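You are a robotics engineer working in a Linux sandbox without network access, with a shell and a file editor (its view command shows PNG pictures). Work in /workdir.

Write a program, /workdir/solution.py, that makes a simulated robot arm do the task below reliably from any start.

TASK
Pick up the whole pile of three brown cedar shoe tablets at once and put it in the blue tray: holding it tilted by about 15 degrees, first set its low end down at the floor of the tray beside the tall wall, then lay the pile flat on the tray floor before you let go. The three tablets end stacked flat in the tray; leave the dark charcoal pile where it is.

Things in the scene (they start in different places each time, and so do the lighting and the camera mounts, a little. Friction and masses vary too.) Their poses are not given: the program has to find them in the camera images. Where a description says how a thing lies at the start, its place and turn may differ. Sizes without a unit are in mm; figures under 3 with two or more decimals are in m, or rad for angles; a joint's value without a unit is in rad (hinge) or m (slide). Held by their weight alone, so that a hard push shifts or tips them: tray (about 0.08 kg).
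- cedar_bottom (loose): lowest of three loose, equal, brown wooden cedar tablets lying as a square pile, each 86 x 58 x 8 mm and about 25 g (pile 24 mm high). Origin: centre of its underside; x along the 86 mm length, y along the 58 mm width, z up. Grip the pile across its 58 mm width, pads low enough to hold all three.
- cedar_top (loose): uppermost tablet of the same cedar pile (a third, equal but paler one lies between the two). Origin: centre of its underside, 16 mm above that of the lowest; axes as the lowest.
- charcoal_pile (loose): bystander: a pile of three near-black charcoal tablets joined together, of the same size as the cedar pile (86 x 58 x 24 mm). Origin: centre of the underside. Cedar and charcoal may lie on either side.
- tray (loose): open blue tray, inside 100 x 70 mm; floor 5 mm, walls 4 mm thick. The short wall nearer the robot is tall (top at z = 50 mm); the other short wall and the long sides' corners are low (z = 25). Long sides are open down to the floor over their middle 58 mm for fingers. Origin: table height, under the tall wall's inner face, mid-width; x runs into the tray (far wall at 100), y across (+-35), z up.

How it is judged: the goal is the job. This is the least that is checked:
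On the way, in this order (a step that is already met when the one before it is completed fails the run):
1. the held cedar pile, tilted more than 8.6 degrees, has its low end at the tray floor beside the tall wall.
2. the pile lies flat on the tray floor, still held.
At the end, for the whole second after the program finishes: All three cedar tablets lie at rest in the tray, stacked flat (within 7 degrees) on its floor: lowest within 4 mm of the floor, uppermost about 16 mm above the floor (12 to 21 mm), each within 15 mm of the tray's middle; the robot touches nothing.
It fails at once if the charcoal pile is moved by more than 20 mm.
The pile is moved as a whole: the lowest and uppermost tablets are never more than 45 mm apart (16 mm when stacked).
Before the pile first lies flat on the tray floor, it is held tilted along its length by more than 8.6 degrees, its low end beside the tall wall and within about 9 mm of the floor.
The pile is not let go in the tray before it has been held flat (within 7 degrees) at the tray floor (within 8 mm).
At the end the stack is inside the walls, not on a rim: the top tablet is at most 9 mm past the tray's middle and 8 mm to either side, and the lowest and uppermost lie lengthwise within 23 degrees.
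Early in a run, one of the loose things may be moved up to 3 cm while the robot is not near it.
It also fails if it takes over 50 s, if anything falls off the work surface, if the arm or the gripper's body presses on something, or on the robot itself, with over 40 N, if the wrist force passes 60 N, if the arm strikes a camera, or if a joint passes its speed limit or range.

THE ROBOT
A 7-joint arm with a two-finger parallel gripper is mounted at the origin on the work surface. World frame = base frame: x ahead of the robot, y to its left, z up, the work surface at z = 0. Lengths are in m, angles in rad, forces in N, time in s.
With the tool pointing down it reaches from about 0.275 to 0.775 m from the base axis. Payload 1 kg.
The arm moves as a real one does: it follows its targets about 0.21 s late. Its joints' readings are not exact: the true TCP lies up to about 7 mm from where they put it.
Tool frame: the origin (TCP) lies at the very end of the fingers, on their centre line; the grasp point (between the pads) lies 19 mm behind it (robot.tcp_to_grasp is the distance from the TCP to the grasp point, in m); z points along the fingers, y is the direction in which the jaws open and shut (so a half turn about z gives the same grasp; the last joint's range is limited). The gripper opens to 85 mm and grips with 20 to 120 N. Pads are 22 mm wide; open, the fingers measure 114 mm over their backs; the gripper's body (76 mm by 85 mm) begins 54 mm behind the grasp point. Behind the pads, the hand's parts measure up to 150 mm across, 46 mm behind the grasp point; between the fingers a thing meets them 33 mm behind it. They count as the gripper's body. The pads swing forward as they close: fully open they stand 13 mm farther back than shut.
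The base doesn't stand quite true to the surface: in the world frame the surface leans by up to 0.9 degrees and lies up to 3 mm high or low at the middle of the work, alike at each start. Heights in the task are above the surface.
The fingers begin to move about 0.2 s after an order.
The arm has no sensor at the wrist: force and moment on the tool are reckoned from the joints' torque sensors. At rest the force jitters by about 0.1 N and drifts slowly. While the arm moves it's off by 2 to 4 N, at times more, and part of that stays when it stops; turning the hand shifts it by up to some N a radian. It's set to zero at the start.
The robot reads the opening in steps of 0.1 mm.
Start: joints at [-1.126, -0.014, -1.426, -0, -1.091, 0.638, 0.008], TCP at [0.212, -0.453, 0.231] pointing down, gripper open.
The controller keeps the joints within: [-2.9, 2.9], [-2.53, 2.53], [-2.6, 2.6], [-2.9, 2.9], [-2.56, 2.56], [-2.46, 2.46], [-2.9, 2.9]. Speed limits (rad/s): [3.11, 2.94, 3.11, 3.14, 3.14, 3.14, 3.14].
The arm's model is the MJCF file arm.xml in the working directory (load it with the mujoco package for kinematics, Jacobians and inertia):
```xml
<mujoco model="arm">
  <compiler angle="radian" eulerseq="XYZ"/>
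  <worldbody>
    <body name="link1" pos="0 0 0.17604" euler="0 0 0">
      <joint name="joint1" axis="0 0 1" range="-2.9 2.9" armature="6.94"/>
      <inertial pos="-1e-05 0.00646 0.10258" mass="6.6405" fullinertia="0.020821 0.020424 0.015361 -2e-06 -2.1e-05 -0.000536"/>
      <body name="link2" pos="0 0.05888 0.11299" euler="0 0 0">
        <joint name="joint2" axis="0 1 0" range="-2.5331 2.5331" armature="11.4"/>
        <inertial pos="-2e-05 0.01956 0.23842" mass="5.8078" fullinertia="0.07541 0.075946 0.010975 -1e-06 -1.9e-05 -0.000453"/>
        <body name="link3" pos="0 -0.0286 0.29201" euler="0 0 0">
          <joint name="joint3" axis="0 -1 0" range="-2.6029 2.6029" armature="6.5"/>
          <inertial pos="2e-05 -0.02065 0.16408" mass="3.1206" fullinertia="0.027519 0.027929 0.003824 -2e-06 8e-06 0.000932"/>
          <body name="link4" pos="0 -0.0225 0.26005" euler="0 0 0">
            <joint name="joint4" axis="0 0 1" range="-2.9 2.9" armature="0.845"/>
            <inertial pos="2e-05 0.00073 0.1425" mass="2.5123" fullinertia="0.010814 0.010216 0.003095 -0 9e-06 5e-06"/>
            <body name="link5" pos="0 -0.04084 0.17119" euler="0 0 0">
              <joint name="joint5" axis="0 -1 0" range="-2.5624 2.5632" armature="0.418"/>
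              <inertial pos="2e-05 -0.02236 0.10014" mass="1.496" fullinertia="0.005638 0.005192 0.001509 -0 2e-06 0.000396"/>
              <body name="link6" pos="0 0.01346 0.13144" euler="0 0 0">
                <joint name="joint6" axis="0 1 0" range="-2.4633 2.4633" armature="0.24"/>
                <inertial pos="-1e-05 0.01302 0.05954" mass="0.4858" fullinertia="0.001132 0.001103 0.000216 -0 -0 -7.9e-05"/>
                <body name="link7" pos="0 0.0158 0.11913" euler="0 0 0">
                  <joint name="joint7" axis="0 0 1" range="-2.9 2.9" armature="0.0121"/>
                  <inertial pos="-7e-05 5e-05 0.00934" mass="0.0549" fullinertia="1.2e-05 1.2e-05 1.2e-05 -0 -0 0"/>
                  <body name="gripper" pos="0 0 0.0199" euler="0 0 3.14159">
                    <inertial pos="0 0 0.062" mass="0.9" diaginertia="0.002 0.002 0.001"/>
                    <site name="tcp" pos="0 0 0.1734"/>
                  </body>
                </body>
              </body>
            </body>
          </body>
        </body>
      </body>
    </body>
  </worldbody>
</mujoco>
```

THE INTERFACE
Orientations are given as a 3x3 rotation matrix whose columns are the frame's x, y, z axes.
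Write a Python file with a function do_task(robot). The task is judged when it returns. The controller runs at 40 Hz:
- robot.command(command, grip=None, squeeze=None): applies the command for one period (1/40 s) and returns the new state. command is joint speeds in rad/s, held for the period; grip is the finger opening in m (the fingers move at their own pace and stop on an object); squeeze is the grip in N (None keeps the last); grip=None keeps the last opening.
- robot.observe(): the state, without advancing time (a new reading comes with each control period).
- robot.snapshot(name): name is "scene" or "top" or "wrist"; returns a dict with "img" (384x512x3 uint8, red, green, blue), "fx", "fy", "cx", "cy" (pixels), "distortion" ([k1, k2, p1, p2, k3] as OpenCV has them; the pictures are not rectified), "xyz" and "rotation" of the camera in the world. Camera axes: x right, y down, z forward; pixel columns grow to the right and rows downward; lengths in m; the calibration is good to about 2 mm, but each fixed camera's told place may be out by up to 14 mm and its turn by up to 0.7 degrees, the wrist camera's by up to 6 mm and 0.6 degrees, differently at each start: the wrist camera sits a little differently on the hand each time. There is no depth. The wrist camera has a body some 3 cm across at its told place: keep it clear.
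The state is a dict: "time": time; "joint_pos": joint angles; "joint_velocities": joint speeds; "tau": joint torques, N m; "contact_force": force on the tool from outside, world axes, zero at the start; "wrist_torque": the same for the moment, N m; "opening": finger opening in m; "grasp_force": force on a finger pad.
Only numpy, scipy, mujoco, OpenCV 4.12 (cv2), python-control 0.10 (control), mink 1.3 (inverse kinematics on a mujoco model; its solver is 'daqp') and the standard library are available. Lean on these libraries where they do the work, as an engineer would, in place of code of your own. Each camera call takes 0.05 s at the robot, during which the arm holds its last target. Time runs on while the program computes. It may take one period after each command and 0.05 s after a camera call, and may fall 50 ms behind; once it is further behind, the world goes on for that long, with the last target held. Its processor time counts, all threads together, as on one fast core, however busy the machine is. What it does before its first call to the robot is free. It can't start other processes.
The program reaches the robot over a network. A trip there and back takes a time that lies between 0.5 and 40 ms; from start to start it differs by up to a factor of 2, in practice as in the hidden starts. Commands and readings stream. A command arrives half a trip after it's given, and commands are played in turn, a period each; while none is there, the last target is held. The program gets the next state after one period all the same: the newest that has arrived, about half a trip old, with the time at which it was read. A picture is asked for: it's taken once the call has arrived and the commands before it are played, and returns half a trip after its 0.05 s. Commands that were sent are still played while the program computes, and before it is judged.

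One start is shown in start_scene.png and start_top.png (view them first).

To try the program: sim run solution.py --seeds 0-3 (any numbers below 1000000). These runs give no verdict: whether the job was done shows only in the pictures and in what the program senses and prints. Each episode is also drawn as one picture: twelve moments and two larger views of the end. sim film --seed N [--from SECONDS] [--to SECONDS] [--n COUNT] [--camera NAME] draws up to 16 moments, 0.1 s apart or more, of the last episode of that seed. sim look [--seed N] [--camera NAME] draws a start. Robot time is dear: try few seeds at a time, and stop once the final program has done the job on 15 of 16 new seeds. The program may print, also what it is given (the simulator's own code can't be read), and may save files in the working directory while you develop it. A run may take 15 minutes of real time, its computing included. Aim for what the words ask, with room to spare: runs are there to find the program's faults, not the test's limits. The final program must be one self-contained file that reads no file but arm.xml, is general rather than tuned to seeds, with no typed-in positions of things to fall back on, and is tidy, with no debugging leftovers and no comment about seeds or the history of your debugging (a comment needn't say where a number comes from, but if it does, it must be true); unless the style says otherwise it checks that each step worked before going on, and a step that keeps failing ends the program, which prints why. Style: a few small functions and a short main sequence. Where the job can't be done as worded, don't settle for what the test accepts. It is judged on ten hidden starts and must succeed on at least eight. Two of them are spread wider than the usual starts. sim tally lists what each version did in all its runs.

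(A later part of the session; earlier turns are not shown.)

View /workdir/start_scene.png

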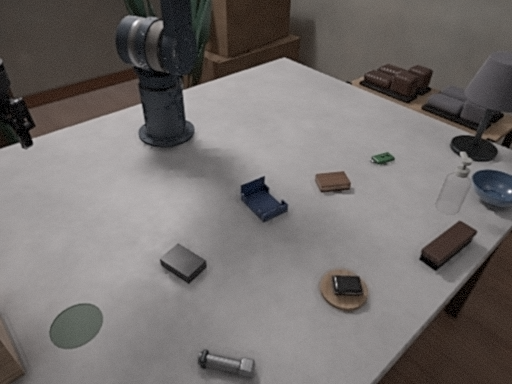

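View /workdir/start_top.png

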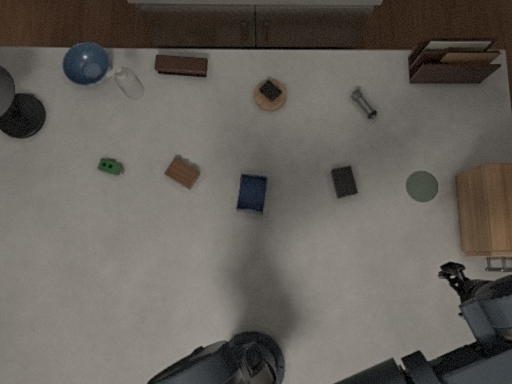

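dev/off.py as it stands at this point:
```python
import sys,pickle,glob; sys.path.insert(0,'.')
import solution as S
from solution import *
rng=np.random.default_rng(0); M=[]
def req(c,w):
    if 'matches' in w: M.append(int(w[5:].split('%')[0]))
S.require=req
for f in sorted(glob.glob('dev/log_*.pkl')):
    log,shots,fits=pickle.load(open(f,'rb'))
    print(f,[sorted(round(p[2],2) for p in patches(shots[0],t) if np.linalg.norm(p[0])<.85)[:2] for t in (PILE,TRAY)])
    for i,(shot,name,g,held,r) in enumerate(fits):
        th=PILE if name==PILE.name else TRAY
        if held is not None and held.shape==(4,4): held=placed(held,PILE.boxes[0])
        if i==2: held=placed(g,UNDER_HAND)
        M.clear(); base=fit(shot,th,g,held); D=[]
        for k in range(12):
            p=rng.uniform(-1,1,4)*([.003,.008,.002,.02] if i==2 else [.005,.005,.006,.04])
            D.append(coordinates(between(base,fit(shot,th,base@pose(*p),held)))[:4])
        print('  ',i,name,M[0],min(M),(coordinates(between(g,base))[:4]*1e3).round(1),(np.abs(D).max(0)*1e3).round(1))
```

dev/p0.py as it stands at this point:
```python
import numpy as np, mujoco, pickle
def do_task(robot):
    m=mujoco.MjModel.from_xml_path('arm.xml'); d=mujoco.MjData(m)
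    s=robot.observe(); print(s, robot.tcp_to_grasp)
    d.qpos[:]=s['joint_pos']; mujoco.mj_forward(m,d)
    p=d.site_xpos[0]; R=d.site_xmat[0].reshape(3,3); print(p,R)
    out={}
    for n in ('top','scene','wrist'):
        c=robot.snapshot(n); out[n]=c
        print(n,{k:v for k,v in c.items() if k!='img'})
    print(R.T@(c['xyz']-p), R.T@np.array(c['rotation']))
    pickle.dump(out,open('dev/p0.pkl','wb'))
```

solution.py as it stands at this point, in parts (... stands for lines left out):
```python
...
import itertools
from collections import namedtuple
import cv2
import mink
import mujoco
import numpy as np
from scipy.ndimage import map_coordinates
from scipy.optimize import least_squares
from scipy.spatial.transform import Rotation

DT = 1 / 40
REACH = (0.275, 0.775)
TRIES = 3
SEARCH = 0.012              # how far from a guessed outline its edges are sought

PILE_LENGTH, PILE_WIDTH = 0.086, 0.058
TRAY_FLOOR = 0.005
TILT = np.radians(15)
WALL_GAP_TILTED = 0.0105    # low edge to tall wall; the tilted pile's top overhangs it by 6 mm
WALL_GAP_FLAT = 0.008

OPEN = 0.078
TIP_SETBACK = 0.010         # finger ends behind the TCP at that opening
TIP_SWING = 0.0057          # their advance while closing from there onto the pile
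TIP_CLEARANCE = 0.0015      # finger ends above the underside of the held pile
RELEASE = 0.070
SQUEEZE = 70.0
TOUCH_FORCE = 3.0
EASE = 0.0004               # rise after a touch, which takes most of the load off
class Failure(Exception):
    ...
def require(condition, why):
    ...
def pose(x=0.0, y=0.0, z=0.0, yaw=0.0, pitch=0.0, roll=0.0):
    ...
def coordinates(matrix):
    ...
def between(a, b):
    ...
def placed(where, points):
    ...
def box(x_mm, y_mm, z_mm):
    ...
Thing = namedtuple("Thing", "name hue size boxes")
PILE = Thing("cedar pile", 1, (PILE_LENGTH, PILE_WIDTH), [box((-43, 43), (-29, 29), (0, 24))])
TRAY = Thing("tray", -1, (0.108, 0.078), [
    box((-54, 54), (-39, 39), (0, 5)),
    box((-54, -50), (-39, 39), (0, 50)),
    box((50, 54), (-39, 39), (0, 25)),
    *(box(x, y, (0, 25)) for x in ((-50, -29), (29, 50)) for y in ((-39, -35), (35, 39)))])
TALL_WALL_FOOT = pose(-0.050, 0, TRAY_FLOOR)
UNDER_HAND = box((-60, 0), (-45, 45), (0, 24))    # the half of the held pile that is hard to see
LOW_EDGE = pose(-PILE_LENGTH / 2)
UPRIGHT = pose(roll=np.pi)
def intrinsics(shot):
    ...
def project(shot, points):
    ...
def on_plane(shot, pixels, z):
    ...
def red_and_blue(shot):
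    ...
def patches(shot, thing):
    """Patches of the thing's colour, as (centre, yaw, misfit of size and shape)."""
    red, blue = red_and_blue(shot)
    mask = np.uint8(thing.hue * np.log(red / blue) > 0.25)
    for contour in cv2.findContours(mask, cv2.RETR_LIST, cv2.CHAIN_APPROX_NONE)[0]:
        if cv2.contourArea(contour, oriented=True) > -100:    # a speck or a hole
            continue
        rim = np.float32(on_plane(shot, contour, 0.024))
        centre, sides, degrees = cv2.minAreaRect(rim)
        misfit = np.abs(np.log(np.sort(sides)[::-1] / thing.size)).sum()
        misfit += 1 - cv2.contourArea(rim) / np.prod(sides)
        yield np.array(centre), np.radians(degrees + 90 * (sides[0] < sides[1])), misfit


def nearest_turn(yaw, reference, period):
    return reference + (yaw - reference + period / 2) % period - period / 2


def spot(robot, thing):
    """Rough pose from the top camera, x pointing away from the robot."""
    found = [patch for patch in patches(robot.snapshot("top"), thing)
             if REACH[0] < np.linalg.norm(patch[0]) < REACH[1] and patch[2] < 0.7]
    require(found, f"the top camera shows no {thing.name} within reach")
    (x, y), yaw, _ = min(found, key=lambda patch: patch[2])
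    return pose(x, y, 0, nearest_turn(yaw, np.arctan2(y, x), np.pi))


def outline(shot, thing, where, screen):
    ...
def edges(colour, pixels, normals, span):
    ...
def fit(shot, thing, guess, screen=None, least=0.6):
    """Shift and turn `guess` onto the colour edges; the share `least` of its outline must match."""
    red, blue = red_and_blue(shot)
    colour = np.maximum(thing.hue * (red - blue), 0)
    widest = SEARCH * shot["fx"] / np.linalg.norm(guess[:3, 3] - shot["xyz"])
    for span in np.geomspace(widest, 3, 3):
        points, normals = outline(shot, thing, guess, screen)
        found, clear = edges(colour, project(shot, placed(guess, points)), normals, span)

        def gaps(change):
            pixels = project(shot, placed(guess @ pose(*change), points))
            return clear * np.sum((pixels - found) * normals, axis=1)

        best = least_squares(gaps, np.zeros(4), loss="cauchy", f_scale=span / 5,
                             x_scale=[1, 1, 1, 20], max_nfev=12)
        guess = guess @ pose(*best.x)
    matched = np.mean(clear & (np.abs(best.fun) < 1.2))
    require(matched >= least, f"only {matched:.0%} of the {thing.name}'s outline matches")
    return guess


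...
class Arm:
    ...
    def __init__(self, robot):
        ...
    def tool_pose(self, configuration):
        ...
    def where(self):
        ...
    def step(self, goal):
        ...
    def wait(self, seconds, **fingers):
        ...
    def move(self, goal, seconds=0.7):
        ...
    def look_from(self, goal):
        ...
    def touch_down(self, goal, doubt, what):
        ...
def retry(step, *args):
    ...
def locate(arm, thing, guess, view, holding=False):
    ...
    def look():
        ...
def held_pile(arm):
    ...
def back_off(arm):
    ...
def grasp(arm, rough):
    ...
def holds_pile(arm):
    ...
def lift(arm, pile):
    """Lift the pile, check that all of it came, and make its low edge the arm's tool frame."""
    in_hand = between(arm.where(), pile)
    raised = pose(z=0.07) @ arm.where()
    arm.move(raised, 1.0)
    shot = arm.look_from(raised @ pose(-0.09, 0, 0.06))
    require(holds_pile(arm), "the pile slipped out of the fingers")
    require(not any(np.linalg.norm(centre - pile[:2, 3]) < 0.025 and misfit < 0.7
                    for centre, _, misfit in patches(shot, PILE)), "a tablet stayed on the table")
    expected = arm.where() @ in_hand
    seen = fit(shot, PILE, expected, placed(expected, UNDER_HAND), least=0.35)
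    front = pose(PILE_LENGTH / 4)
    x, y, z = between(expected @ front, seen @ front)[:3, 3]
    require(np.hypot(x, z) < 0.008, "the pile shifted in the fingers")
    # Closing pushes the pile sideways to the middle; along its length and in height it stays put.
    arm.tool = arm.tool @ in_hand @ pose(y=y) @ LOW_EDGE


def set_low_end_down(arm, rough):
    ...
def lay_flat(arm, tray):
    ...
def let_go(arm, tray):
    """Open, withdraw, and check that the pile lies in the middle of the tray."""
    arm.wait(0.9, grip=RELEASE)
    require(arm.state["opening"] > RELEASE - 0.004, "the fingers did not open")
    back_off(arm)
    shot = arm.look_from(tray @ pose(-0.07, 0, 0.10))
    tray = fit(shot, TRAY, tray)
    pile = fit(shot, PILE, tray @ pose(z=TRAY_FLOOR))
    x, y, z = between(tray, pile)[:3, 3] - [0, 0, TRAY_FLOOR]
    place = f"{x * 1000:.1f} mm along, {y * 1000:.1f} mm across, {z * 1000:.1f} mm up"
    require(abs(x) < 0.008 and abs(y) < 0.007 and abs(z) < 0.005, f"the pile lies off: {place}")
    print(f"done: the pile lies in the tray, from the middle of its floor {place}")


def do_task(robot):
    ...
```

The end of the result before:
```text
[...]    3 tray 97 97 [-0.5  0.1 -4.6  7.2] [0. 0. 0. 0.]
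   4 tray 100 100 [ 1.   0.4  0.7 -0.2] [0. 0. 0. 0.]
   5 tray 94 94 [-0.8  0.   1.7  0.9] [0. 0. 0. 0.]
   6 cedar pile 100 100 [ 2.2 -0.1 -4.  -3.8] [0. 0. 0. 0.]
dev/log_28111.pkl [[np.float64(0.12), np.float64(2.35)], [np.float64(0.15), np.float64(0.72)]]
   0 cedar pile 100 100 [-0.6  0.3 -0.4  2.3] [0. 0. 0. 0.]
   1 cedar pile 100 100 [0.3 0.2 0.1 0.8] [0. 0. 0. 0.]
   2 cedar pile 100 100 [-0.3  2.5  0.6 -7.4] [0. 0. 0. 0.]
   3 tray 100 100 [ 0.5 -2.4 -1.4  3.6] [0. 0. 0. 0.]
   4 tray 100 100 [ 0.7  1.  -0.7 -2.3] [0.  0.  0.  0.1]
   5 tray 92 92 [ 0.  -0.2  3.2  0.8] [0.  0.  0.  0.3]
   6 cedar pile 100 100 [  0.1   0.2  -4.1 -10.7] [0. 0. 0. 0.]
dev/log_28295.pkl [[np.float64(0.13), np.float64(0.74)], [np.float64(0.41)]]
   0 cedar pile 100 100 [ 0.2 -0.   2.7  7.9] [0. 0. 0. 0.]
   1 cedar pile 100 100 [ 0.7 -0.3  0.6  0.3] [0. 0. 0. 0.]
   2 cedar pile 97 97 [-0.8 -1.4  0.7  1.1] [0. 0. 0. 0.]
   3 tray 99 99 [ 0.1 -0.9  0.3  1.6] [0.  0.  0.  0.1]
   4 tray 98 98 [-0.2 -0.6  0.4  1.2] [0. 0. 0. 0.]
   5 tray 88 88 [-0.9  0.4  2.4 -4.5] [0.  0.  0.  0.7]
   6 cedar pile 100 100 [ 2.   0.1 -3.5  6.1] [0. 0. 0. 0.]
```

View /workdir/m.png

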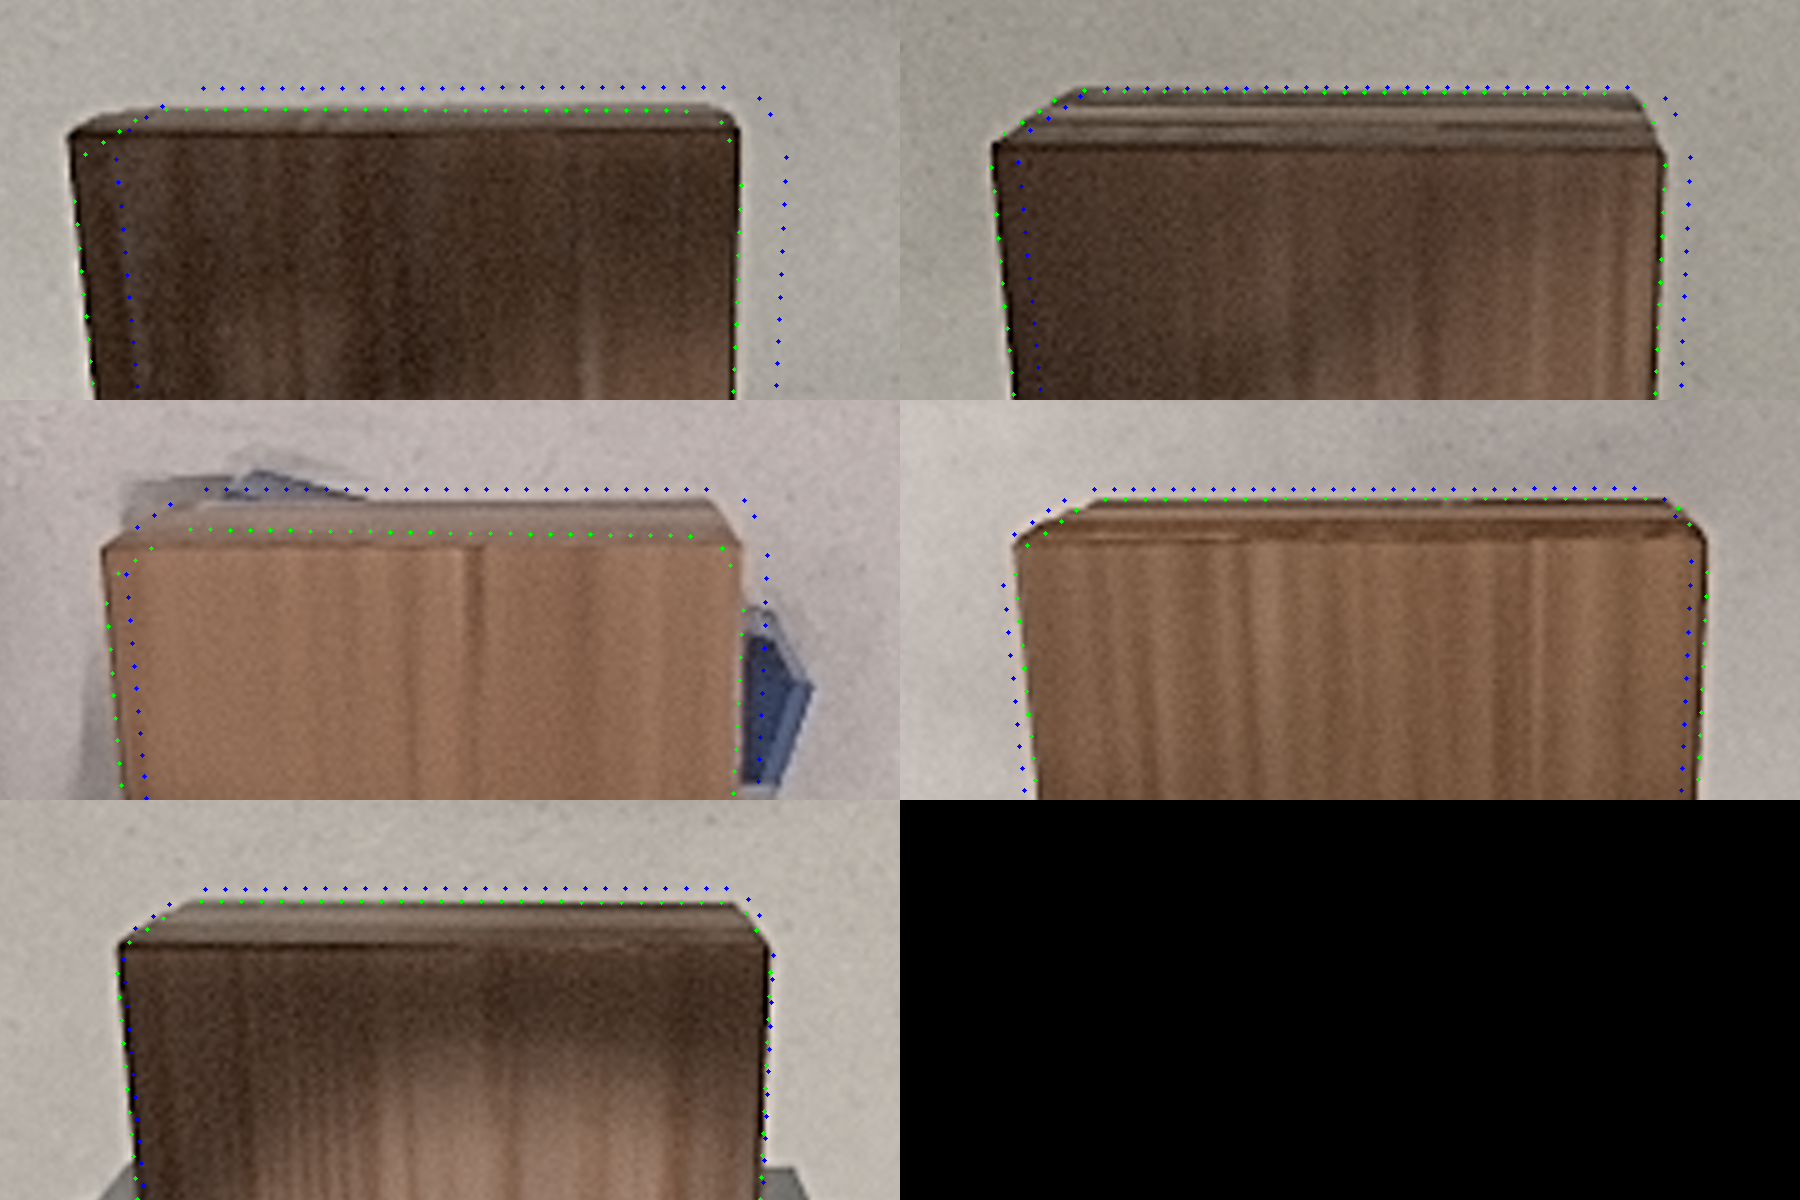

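```bash
cd /workdir; sed -i 's/    colour = np.maximum(thing.hue \* (red - blue), 0)/    colour = thing.hue * (red - blue)\n    colour[colour < 0] *= 0.4    # the opposite hue counts for less: it has edges of its own/' solution.py; python dev/off.py | grep -E "^   [46]"; for s in $(seq 20 43); do sim look --seed $s --camera top; done > dev/looks.txt; cat > dev/col.py <<'E'
import sys,pickle,glob; sys.path.insert(0,'.')
from solution import *
shot=dict(pickle.load(open('dev/p0.pkl','rb'))['top']); ims=[]
for f in [f'pics/look_{i}.png' for i in range(1,9)]+[l.split()[1] for l in open('dev/looks.txt')]:
    im=cv2.imread(f); shot['img']=im[...,::-1]; r,b=red_and_blue(shot); L=np.log(r/b); out=[]
    for t in (PILE,TRAY):
        P=sorted([p for p in patches(shot,t) if np.linalg.norm(p[0])<.8],key=lambda p:p[2])
        u=np.int32(project(shot,np.r_[P[0][0],.024][None])[0]); 
        out.append((P[0][0].round(2).tolist(),[round(float(p[2]),2) for p in P[:2]],round(float(np.median(L[u[1]-6:u[1]+7,u[0]-6:u[0]+7])),2)))
    print(out)
    ims.append(np.vstack([im[70:260,120:420],cv2.applyColorMap(np.uint8(np.clip(128+L*250,0,255)),cv2.COLORMAP_JET)[70:260,120:420]]))
cv2.imwrite('m.png',cv2.resize(np.vstack([np.hstack(ims[k:k+8]) for k in range(0,32,8)]),None,fx=.8,fy=.8))
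E
python dev/col.py
```

View /workdir/m.png

```text
   4 tray 98 98 [ 0.6 -0.2 -0.1 -1. ] [0. 0. 0. 0.]
   6 cedar pile 100 100 [ 1.5 -0.6 -3.2  6.5] [0. 0. 0. 0.]
   4 tray 100 100 [ 2.5 -0.6  0.1 -4.3] [0. 0. 0. 0.]
   6 cedar pile 99 99 [ 0.9 -0.  -4.1  2.8] [0. 0. 0. 0.]
   4 tray 100 100 [ 1.   0.4  0.7 -0.2] [0. 0. 0. 0.]
   6 cedar pile 100 100 [ 2.2 -0.1 -3.6 -4. ] [0. 0. 0. 0.]
   4 tray 100 100 [ 0.7  1.  -0.7 -2.3] [0.  0.  0.  0.1]
   6 cedar pile 100 100 [  0.2   0.1  -3.5 -10.7] [0. 0. 0. 0.]
   4 tray 98 98 [-0.2 -0.6  0.4  1.2] [0. 0. 0. 0.]
   6 cedar pile 100 100 [ 2.1  0.1 -2.9  6.1] [0. 0. 0. 0.]
[([0.43, -0.26], [0.18, 0.75], 0.52), ([0.58, 0.03], [0.14, 0.73], -0.7)]
[([0.47, -0.23], [0.13, 0.9], 0.51), ([0.47, 0.14], [0.15], -0.66)]
[([0.58, -0.27], [0.12, 2.35], 0.58), ([0.58, 0.02], [0.2], -0.62)]
[([0.52, -0.23], [0.13], 0.43), ([0.57, -0.09], [0.11, 0.46], -0.7)]
[([0.56, -0.2], [0.17, 2.06], 0.44), ([0.57, -0.08], [0.17, 1.09], -0.62)]
[([0.6, 0.21], [0.14, 0.82], 0.47), ([0.62, -0.04], [0.12, 0.92], -0.67)]
[([0.67, 0.16], [0.13, 0.74], 0.42), ([0.56, -0.04], [0.43], -0.35)]
[([0.51, -0.33], [0.16, 0.73], 0.46), ([0.66, -0.04], [0.15, 0.73], -0.42)]
[([0.43, 0.16], [0.19, 0.92], 0.43), ([0.59, -0.1], [0.17, 0.69], -0.63)]
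[([0.59, 0.21], [0.93, 2.41], 0.26), ([0.47, -0.09], [0.19, 1.76], -0.51)]
[([0.53, 0.36], [0.12], 0.36), ([0.55, -0.03], [0.15, 1.14], -0.53)]
[([0.49, -0.24], [0.33], 0.34), ([0.55, -0.03], [0.16, 0.48], -0.53)]
[([0.61, -0.18], [0.13, 2.08], 0.53), ([0.5, 0.04], [0.17, 1.76], -0.46)]
[([0.51, -0.35], [0.77], 0.28), ([0.66, -0.16], [0.42], -0.34)]
[([0.61, 0.34], [0.19, 2.18], 0.48), ([0.7, -0.02], [0.22], -0.52)]
[([0.62, -0.35], [0.17], 0.47), ([0.71, 0.01], [0.18, 0.84], -0.44)]
[([0.62, -0.16], [0.16, 2.08], 0.43), ([0.57, -0.04], [0.18, 1.43], -0.55)]
[([0.58, -0.2], [0.22, 0.62], 0.52), ([0.63, -0.05], [0.14], -0.57)]
[([0.54, 0.26], [0.12, 2.29], 0.47), ([0.53, -0.1], [0.19, 0.92], -0.54)]
[([0.58, -0.19], [0.21, 0.73], 0.41), ([0.63, -0.05], [0.15, 0.98], -0.55)]
[([0.68, 0.29], [0.22], 0.47), ([0.65, -0.05], [0.14, 2.25], -0.64)]
[([0.57, -0.28], [0.25], 0.54), ([0.57, -0.1], [0.14, 1.52], -0.67)]
[([0.47, 0.28], [0.23, 2.22], 0.38), ([0.49, 0.01], [0.43], -0.38)]
[([0.56, 0.17], [0.26], 0.34), ([0.67, -0.11], [0.45], -0.34)]
[([0.59, -0.19], [0.2, 2.36], 0.38), ([0.51, -0.07], [0.26, 0.92], -0.42)]
[([0.4, -0.27], [0.19, 0.75], 0.54), ([0.55, -0.07], [0.15, 1.06], -0.65)]
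[([0.55, 0.25], [0.13], 0.44), ([0.54, -0.15], [0.2], -0.49)]
[([0.6, 0.28], [0.16, 1.46], 0.46), ([0.57, -0.05], [0.2, 1.08], -0.52)]
[([0.52, 0.17], [0.27, 1.19], 0.37), ([0.7, 0.05], [0.16, 1.03], -0.59)]
Traceback (most recent call last):
  File "/workdir/dev/col.py", line 8, in <module>
    u=np.int32(project(shot,np.r_[P[0][0],.024][None])[0]);
                                  ~^^^
IndexError: list index out of range
```

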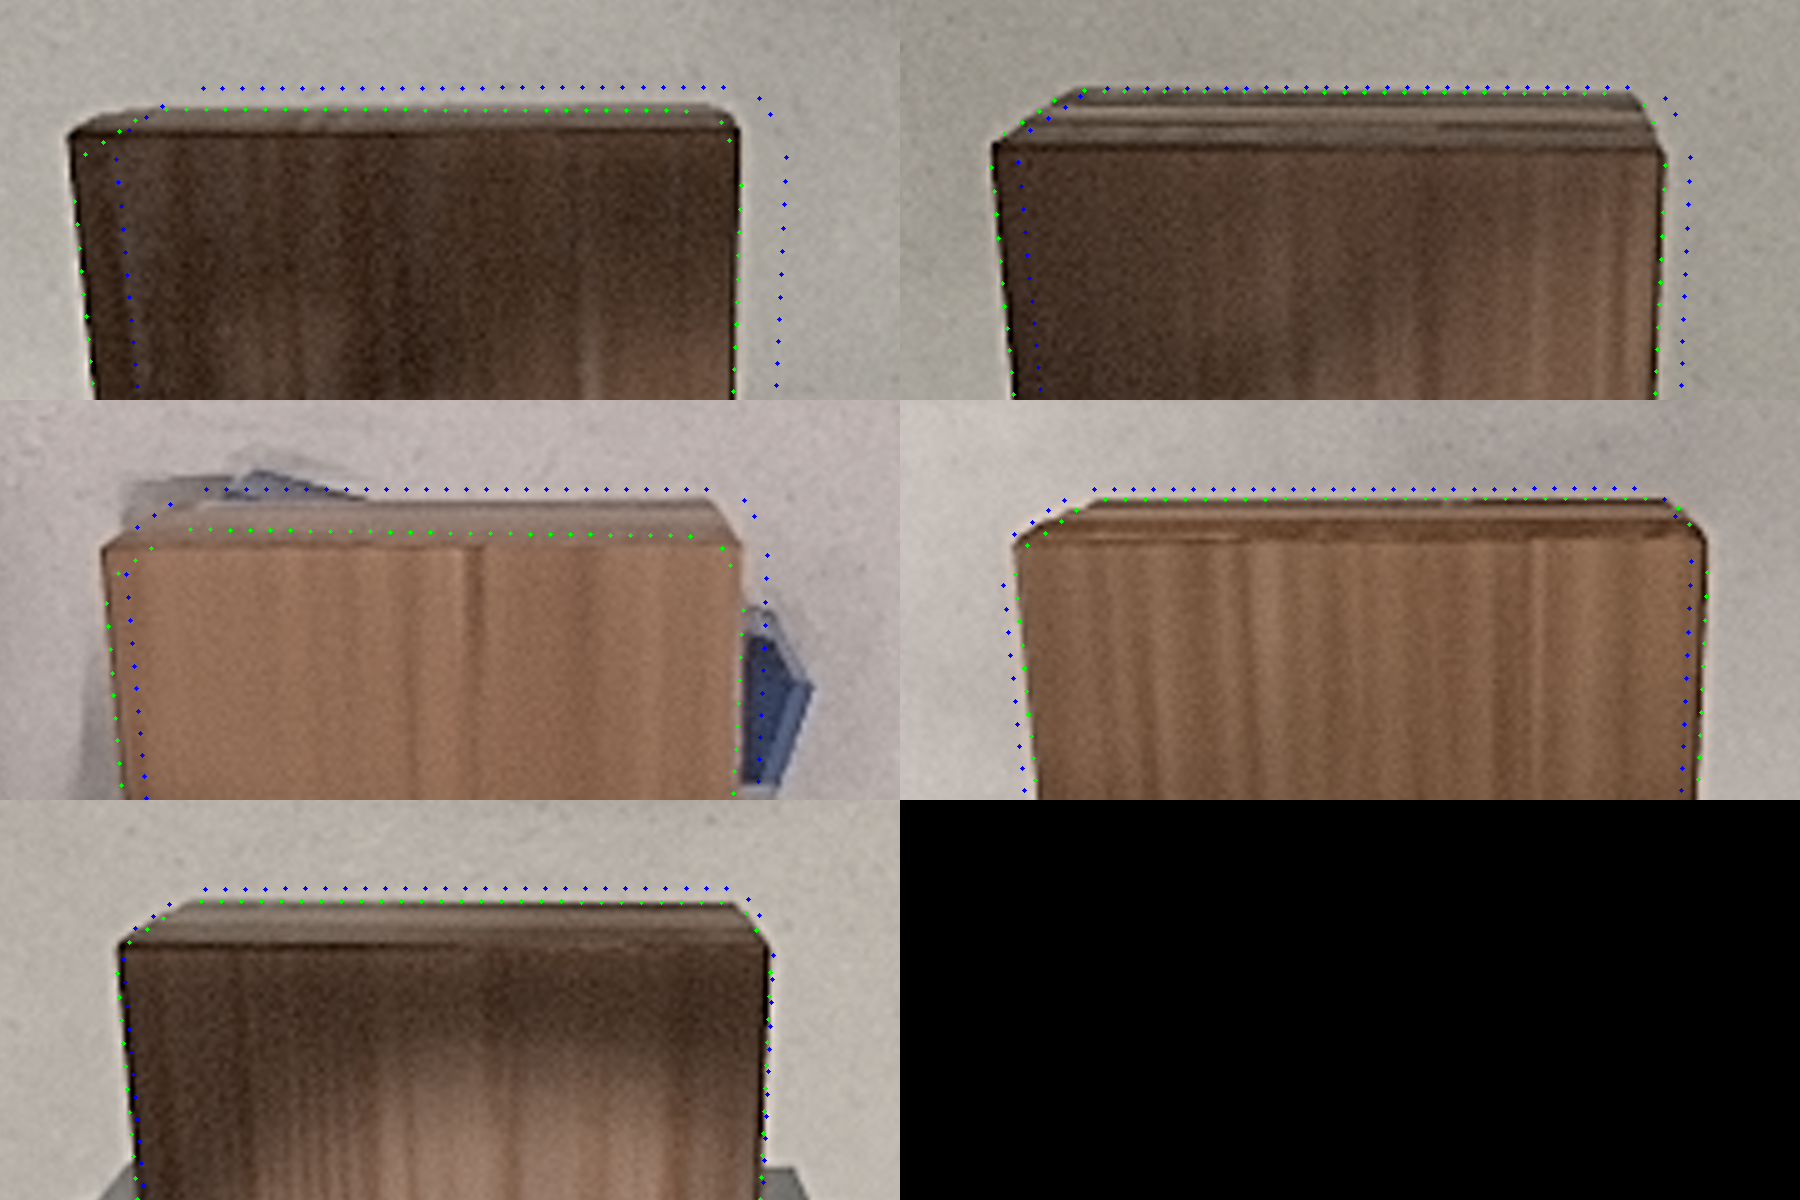

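```bash
cd /workdir; sed -i 's/^        u=np.int32/        if not P: out.append(None); continue\n        u=np.int32/' dev/col.py; python dev/col.py | tail -3
```

View /workdir/m.png

```text
[([0.65, 0.13], [0.32], 0.34), None]
[([0.55, -0.19], [0.45, 2.33], 0.31), ([0.65, -0.01], [0.34, 1.08], -0.39)]
[([0.44, -0.39], [0.17], 0.49), ([0.59, -0.04], [0.1, 2.15], -0.67)]
```

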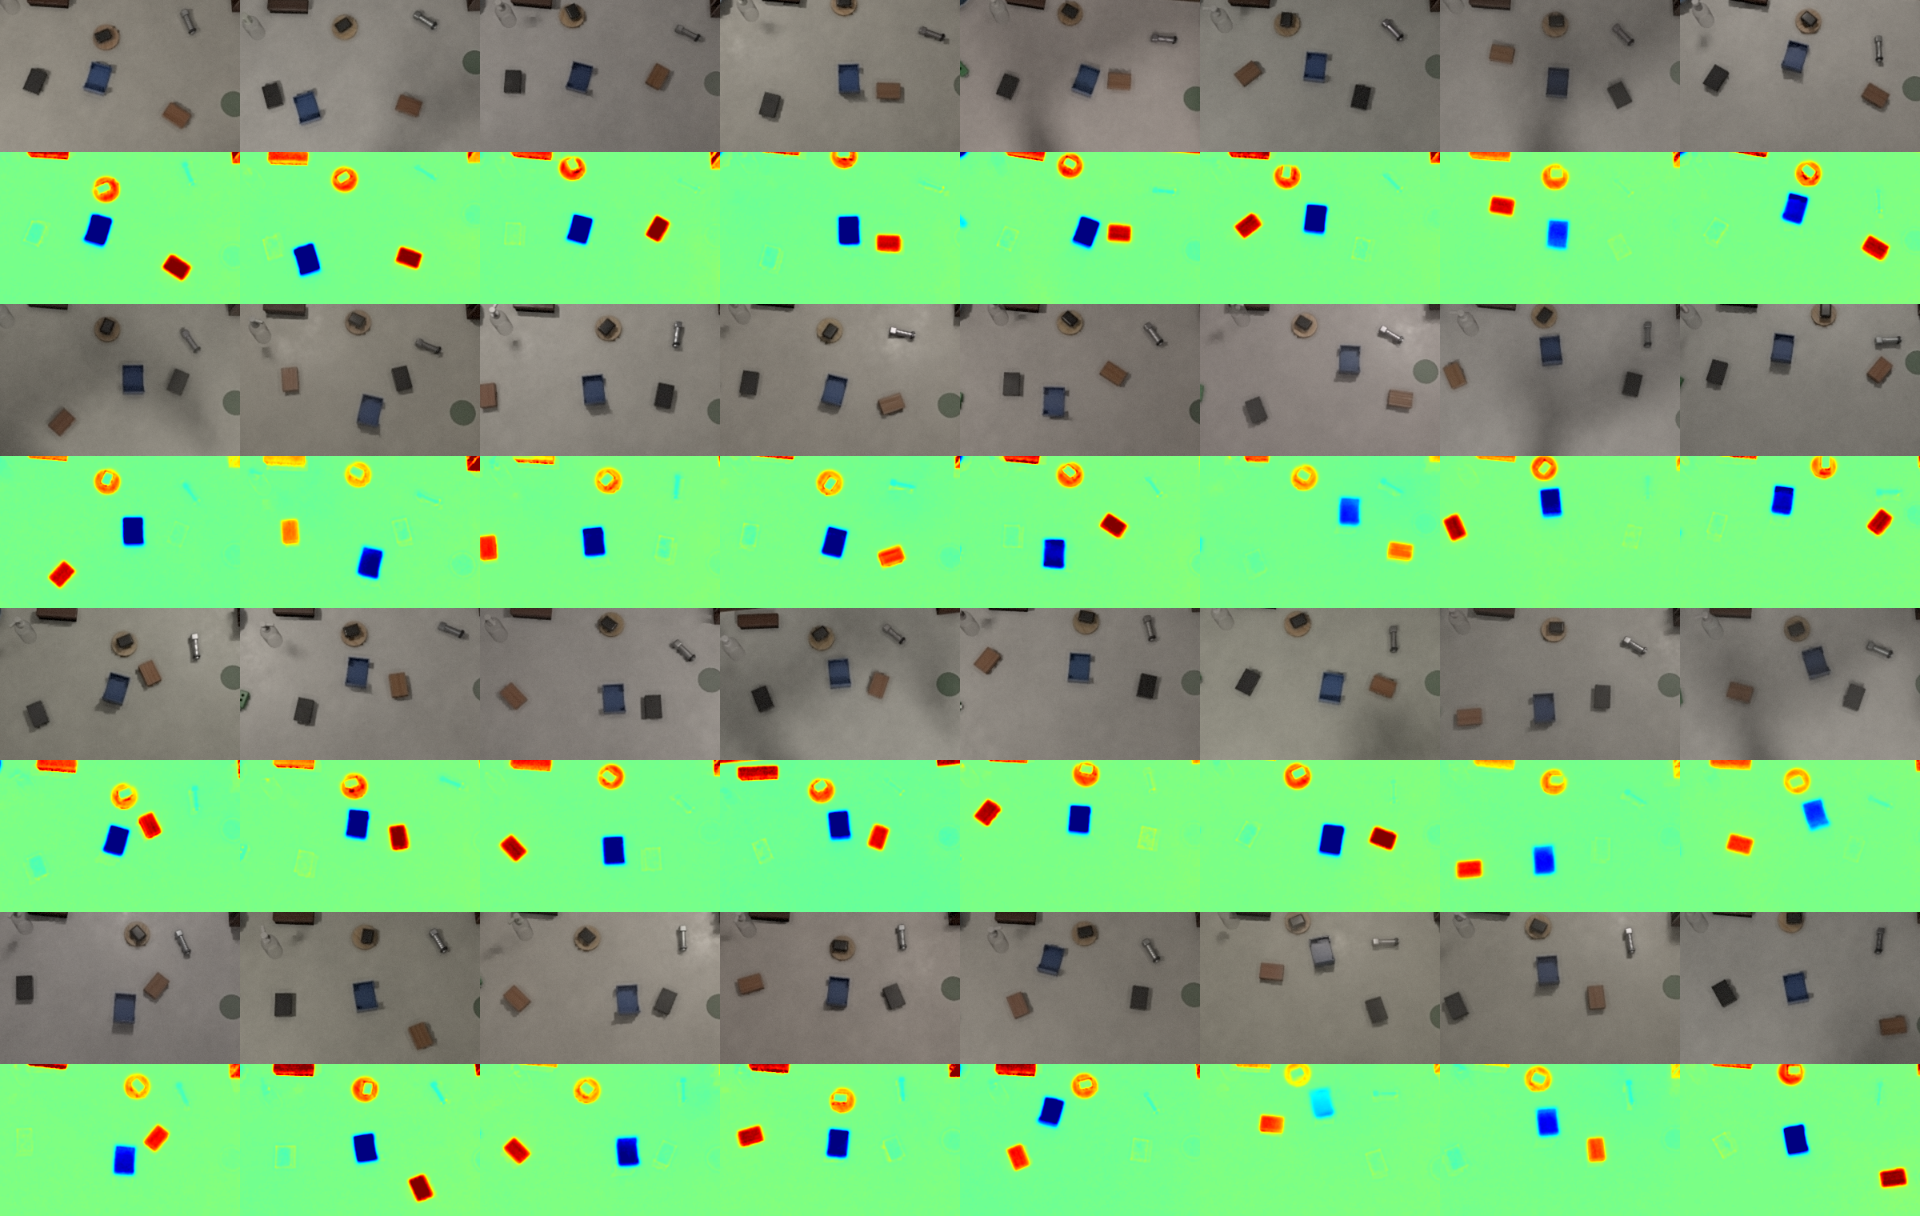

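```bash
cd /workdir; python - <<'E'
s=open('solution.py').read()
def r(a,b):
    global s
    assert s.count(a)==1,a
    s=s.replace(a,b)
a=s.index("    mask = np.uint8(thing.hue"); b=s.index("def nearest_turn")
s=s[:a]+'''    strength = thing.hue * np.log(red / blue)
    for level in HUE_LEVELS:
        mask = cv2.morphologyEx(np.uint8(strength > level), cv2.MORPH_OPEN, np.ones((5, 5)))
        for contour in cv2.findContours(mask, cv2.RETR_LIST, cv2.CHAIN_APPROX_NONE)[0]:
            if cv2.contourArea(contour, oriented=True) > -100:    # a speck or a hole
                continue
            rim = np.float32(on_plane(shot, contour, PILE_HEIGHT))
            centre, sides, degrees = cv2.minAreaRect(rim)
            misfit = np.abs(np.log(np.sort(sides)[::-1] / thing.size)).sum()
            misfit += 1 - cv2.contourArea(rim) / np.prod(sides)
            yield np.array(centre), np.radians(degrees + 90 * (sides[0] < sides[1])), misfit


'''+s[b:]
r("PILE_LENGTH, PILE_WIDTH = 0.086, 0.058","PILE_LENGTH, PILE_WIDTH, PILE_HEIGHT = 0.086, 0.058, 0.024")
r("SEARCH = ","HUE_LEVELS = (0.25, 0.15, 0.09)    # log of red over blue; glare washes colours out\nMAX_MISFIT = 0.6\nSEARCH = ")
r("REACH = (0.275, 0.775)","REACH = (0.25, 0.81)        # the arm's reach, widened by the top camera's error")
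r("patch[2] < 0.7","patch[2] < MAX_MISFIT")
r("misfit < 0.7","misfit < MAX_MISFIT")
r("np.hypot(x, z) < 0.008","np.hypot(x, z) < 0.009")
open('solution.py','w').write(s)
E
python dev/col.py; for k in 0.6 0.75 0.9; do sed -i -E "s/\*= 0\.[0-9]+ /*= $k /" solution.py; echo $k; python dev/off.py | grep -E "^   [6]"; done
```

```text
[([0.43, -0.26], [0.19, 0.32], 0.52), ([0.58, 0.03], [0.14, 0.25], -0.7)]
[([0.47, -0.23], [0.14, 0.23], 0.51), ([0.47, 0.14], [0.15, 0.16], -0.66)]
[([0.58, -0.27], [0.14, 0.27], 0.58), ([0.58, 0.02], [0.11, 0.2], -0.62)]
[([0.52, -0.23], [0.14, 0.23], 0.43), ([0.57, -0.09], [0.11, 0.13], -0.7)]
[([0.56, -0.2], [0.17, 0.23], 0.44), ([0.57, -0.08], [0.15, 0.18], -0.62)]
[([0.6, 0.21], [0.16, 0.26], 0.47), ([0.62, -0.04], [0.12, 0.18], -0.67)]
[([0.67, 0.16], [0.15, 0.3], 0.42), ([0.56, -0.04], [0.15, 0.18], -0.35)]
[([0.51, -0.33], [0.18, 0.28], 0.46), ([0.66, -0.04], [0.16, 0.16], -0.42)]
[([0.43, 0.16], [0.17, 0.22], 0.43), ([0.59, -0.1], [0.06, 0.17], -0.63)]
[([0.59, 0.21], [0.15, 0.25], 0.26), ([0.47, -0.09], [0.16, 0.2], -0.51)]
[([0.53, 0.36], [0.12, 0.18], 0.36), ([0.55, -0.03], [0.12, 0.16], -0.53)]
[([0.49, -0.24], [0.25, 0.38], 0.34), ([0.55, -0.03], [0.13, 0.17], -0.53)]
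[([0.61, -0.18], [0.14, 0.29], 0.53), ([0.5, 0.04], [0.11, 0.18], -0.46)]
[([0.51, -0.34], [0.14, 0.28], 0.28), ([0.66, -0.16], [0.15, 0.16], -0.34)]
[([0.61, 0.34], [0.2, 0.33], 0.48), ([0.7, -0.02], [0.15, 0.23], -0.52)]
[([0.62, -0.35], [0.19, 0.32], 0.47), ([0.71, 0.01], [0.15, 0.19], -0.44)]
[([0.62, -0.16], [0.17, 0.34], 0.43), ([0.57, -0.04], [0.13, 0.18], -0.55)]
[([0.58, -0.2], [0.23, 0.37], 0.52), ([0.63, -0.05], [0.14, 0.19], -0.57)]
[([0.54, 0.27], [0.14, 0.25], 0.47), ([0.53, -0.1], [0.09, 0.19], -0.54)]
[([0.58, -0.19], [0.21, 0.23], 0.41), ([0.63, -0.05], [0.15, 0.18], -0.55)]
[([0.68, 0.29], [0.25, 0.38], 0.47), ([0.65, -0.05], [0.14, 0.15], -0.64)]
[([0.57, -0.28], [0.26, 0.41], 0.54), ([0.57, -0.1], [0.15, 0.27], -0.67)]
[([0.46, 0.28], [0.15, 0.25], 0.38), ([0.49, 0.01], [0.15, 0.18], -0.38)]
[([0.56, 0.17], [0.2, 0.27], 0.34), ([0.67, -0.11], [0.15, 0.21], -0.34)]
[([0.59, -0.19], [0.22, 0.22], 0.37), ([0.51, -0.07], [0.11, 0.17], -0.42)]
[([0.4, -0.27], [0.19, 0.31], 0.54), ([0.55, -0.07], [0.16, 0.16], -0.65)]
[([0.55, 0.25], [0.15, 0.23], 0.44), ([0.54, -0.15], [0.11, 0.21], -0.49)]
[([0.6, 0.28], [0.17, 0.31], 0.46), ([0.57, -0.05], [0.1, 0.2], -0.52)]
[([0.52, 0.17], [0.17, 0.29], 0.37), ([0.7, 0.05], [0.17, 0.18], -0.59)]
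[([0.65, 0.13], [0.23, 0.33], 0.33), ([0.73, -0.06], [0.21, 0.94], -0.16)]
[([0.55, -0.18], [0.16, 0.29], 0.31), ([0.65, -0.01], [0.12, 0.23], -0.39)]
[([0.44, -0.39], [0.18, 0.35], 0.49), ([0.59, -0.04], [0.1, 0.21], -0.67)]
0.6
   6 cedar pile 100 100 [ 1.5 -0.7 -2.7  6.4] [0.  0.  0.  0.4]
   6 cedar pile 99 99 [ 1.  -0.  -3.6  3.2] [0. 0. 0. 0.]
   6 cedar pile 100 100 [ 2.3 -0.1 -3.1 -3.8] [0. 0. 0. 0.]
   6 cedar pile 100 100 [  0.2   0.1  -3.  -11. ] [0. 0. 0. 0.]
   6 cedar pile 100 100 [ 2.2  0.  -2.4  6. ] [0. 0. 0. 0.]
0.75
   6 cedar pile 100 100 [ 1.6 -0.7 -1.9  7.3] [0.  0.  0.  0.1]
   6 cedar pile 99 99 [ 1.1 -0.1 -2.8  4. ] [0.1 0.  0.1 0.1]
   6 cedar pile 99 99 [ 2.7 -0.2 -1.7 -3.4] [0.  0.  0.  0.1]
   6 cedar pile 100 100 [  0.3   0.   -2.2 -10.8] [0. 0. 0. 0.]
   6 cedar pile 100 100 [ 2.2 -0.  -1.9  6.1] [0. 0. 0. 0.]
0.9
   6 cedar pile 100 100 [ 1.8 -0.7 -0.7  7.9] [0.  0.  0.1 0.1]
   6 cedar pile 100 100 [ 1.8 -0.3 -0.6  4.9] [0.1 0.  0.2 0.1]
   6 cedar pile 77 77 [ 5.5  0.   5.7 -5.3] [0.  0.  0.1 0.3]
   6 cedar pile 100 100 [ 0.4 -0.1 -1.1 -9.9] [0.  0.  0.  0.1]
   6 cedar pile 100 100 [ 2.4 -0.1 -1.2  6.3] [0. 0. 0. 0.]
```

```bash
cd /workdir; sed -i -E "s/\*= 0\.[0-9]+ /*= 0.6 /; s/abs\(z\) < 0.005/abs(z) < 0.006/" solution.py; rm dev/log_*; cat solution.py dev/wrap.py > dev/run.py; for s in 41 21 32 28; do sim run dev/run.py --seeds $s; done
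```

```text
seed 41: ran (32.22 s, 0.06 s of it while the program computed)
  peaks (forces smoothed over 0.04 s; joint_speed as a share of its limit): {'wrist_N': 12.44, 'joint_speed': 0.41}
  printed:
        100% 3.8 fit cedar pile [620.2 134.3   3.5] 84.9 d [ 0.1 -0.5  3.5] -0.04
        100% 5.1 fit cedar pile [620.3 135.1   2.9] 84.8 d [ 0.8 -0.  -0.6] -0.02
    11.4 touch the table -2.5 xy err [-0.  -0.6] tool [0. 0. 0.] 0.07798200000000001 2.4054734164383262
        100% 15.4 fit cedar pile [611.7  45.5 133.9] 84.8 d [-0.3  0.6  0.7] -0.1
        96%  17.4 fit tray [716.7 -57.2  -0.9] 11.4 d [ 1.3  0.3 -0.9] 0.57
        96%  18.8 fit tray [717.1 -56.1   1.2] 11.0 d [0.6 1.  2.2] -0.4
    23.3 touch the tray floor 1.4 xy err [0.5 0.3] tool [-43.   -1.4  -4. ] 0.056703 76.81328505277634
    27.1 touch the tray floor 0.1 xy err [ 0.6 -0.2] tool [-43.   -1.4  -4. ] 0.056703 76.72555960714817
        96%  30.9 fit tray [718.1 -56.8   4.2] 11.2 d [ 0.8 -0.9  1.7] 0.22
        100% 30.9 fit cedar pile [717.4 -56.4   6.9] 10.7 d [-0.6  0.5 -2.4] -0.46
    done: the pile lies in the tray, from the middle of its floor -0.6 mm along, 0.5 mm across, -2.4 mm up
    dev/log_24434.pkl
seed 41 drawn, picture: /workdir/pics/film_17_41.png
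1 run
seed 21: ran (31.87 s, 0.06 s of it while the program computed)
  peaks (forces smoothed over 0.04 s; joint_speed as a share of its limit): {'wrist_N': 12.05, 'joint_speed': 0.36}
  printed:
        100% 3.8 fit cedar pile [592.4 194.   -0.7] 4.8 d [ 0.   0.1 -0.7] -0.04
        100% 5.2 fit cedar pile [5.928e+02 1.947e+02 2.000e-01] 4.9 d [0.5 0.6 0.9] 0.09
    10.8 touch the table 0.0 xy err [0.6 0.1] tool [0. 0. 0.] 0.07798200000000001 2.1495856036199257
        98%  14.9 fit cedar pile [503.7 188.1 130.9] 5.0 d [-0.   1.1  0.6] 0.05
        97%  16.6 fit tray [ 485.8 -121.8   -1.7] -14.0 d [ 1.4  1.6 -1.7] -0.67
        98%  18.0 fit tray [ 485.5 -121.4   -1.6] -13.8 d [-0.4  0.3  0.1] 0.2
    23.0 touch the tray floor -0.8 xy err [ 0.4 -0. ] tool [-43.9  -1.1  -1.5] 0.056703 77.25317358970642
    26.8 touch the tray floor 0.7 xy err [ 0.4 -0. ] tool [-43.9  -1.1  -1.5] 0.056703 77.73865588009357
        99%  30.5 fit tray [ 486.1 -121.4   -0.7] -14.0 d [0.5 0.1 1.7] -0.15
        99%  30.5 fit cedar pile [ 487.2 -122.6    1.2] -13.7 d [ 1.4 -0.8 -3.1] 0.23
    done: the pile lies in the tray, from the middle of its floor 1.4 mm along, -0.8 mm across, -3.1 mm up
    dev/log_28095.pkl
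seed 21 drawn, picture: /workdir/pics/film_18_21.png
1 run
seed 32: ran (33.19 s, 0.06 s of it while the program computed)
  peaks (forces smoothed over 0.04 s; joint_speed as a share of its limit): {'wrist_N': 11.84, 'joint_speed': 0.39}
  printed:
        100% 4.4 fit cedar pile [652.4 294.3   1.5] -38.4 d [-0.3  0.7  1.5] -0.12
        100% 5.7 fit cedar pile [652.5 294.    1.7] -38.3 d [ 0.2 -0.2  0.2] 0.13
    11.6 touch the table -0.7 xy err [0.4 0.4] tool [0. 0. 0.] 0.07798200000000001 1.187233217060566
        93%  15.6 fit cedar pile [583.6 351.7 132.3] -38.7 d [-0.2  2.3  0.5] -0.37
        100% 17.9 fit tray [ 6.37e+02 -3.96e+01  4.00e-01] -6.7 d [-0.2  0.4  0.4] -0.24
        98%  19.2 fit tray [637.  -39.    0.7] -6.7 d [-0.1  0.5  0.4] -0.02
    24.4 touch the tray floor -1.3 xy err [0.3 0. ] tool [-43.5  -1.7  -2. ] 0.056703 77.8719761967659
    28.1 touch the tray floor 1.0 xy err [0.4 0. ] tool [-43.5  -1.7  -2. ] 0.056703 77.92741164565086
        85%  31.8 fit tray [637.9 -39.    2.3] -6.7 d [0.9 0.1 2.8] -0.04
        100% 31.8 fit cedar pile [636.8 -38.8   6.6] -7.2 d [-1.1  0.1 -0.6] -0.48
    done: the pile lies in the tray, from the middle of its floor -1.1 mm along, 0.1 mm across, -0.6 mm up
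    dev/log_27555.pkl
seed 32 drawn, picture: /workdir/pics/film_19_32.png
1 run
seed 28: ran (30.31 s, 0.05 s of it while the program computed)
  peaks (forces smoothed over 0.04 s; joint_speed as a share of its limit): {'wrist_N': 11.8, 'joint_speed': 0.55}
  printed:
        100% 2.8 fit cedar pile [ 634.4 -136.9   -4.3] 24.8 d [-0.6 -0.2 -4.3] -0.29
        100% 4.2 fit cedar pile [ 634.3 -136.7   -4.1] 24.9 d [-0.   0.2  0.2] 0.02
    9.1 touch the table 3.9 xy err [ 0.5 -0.3] tool [0. 0. 0.] 0.07798200000000001 2.3723518471524585
        100% 13.1 fit cedar pile [ 551.4 -171.8  126.8] 24.9 d [-0.6  3.2  0.8] -0.0
        99%  14.8 fit tray [ 5.569e+02 -1.000e-01 -3.600e+00] -16.0 d [ 2.9 -1.7 -3.6] -0.43
        100% 16.1 fit tray [ 5.571e+02 -1.000e-01 -3.000e+00] -16.1 d [0.2 0.1 0.6] -0.03
    21.3 touch the tray floor -1.6 xy err [0.1 0.2] tool [-43.6  -3.9   2.5] 0.056703 77.58521161973476
    25.2 touch the tray floor -0.0 xy err [0.8 0.2] tool [-43.6  -3.9   2.5] 0.056703 77.86195993423462
        99%  29.0 fit tray [555.5   0.7  -3.1] -15.9 d [-1.7  0.3  1.6] 0.17
        100% 29.0 fit cedar pile [ 5.585e+02 -8.000e-01 -5.000e-01] -16.3 d [ 3.3 -0.6 -2.4] -0.41
    done: the pile lies in the tray, from the middle of its floor 3.3 mm along, -0.6 mm across, -2.4 mm up
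    dev/log_27677.pkl
seed 28 drawn, picture: /workdir/pics/film_20_28.png
1 run
```

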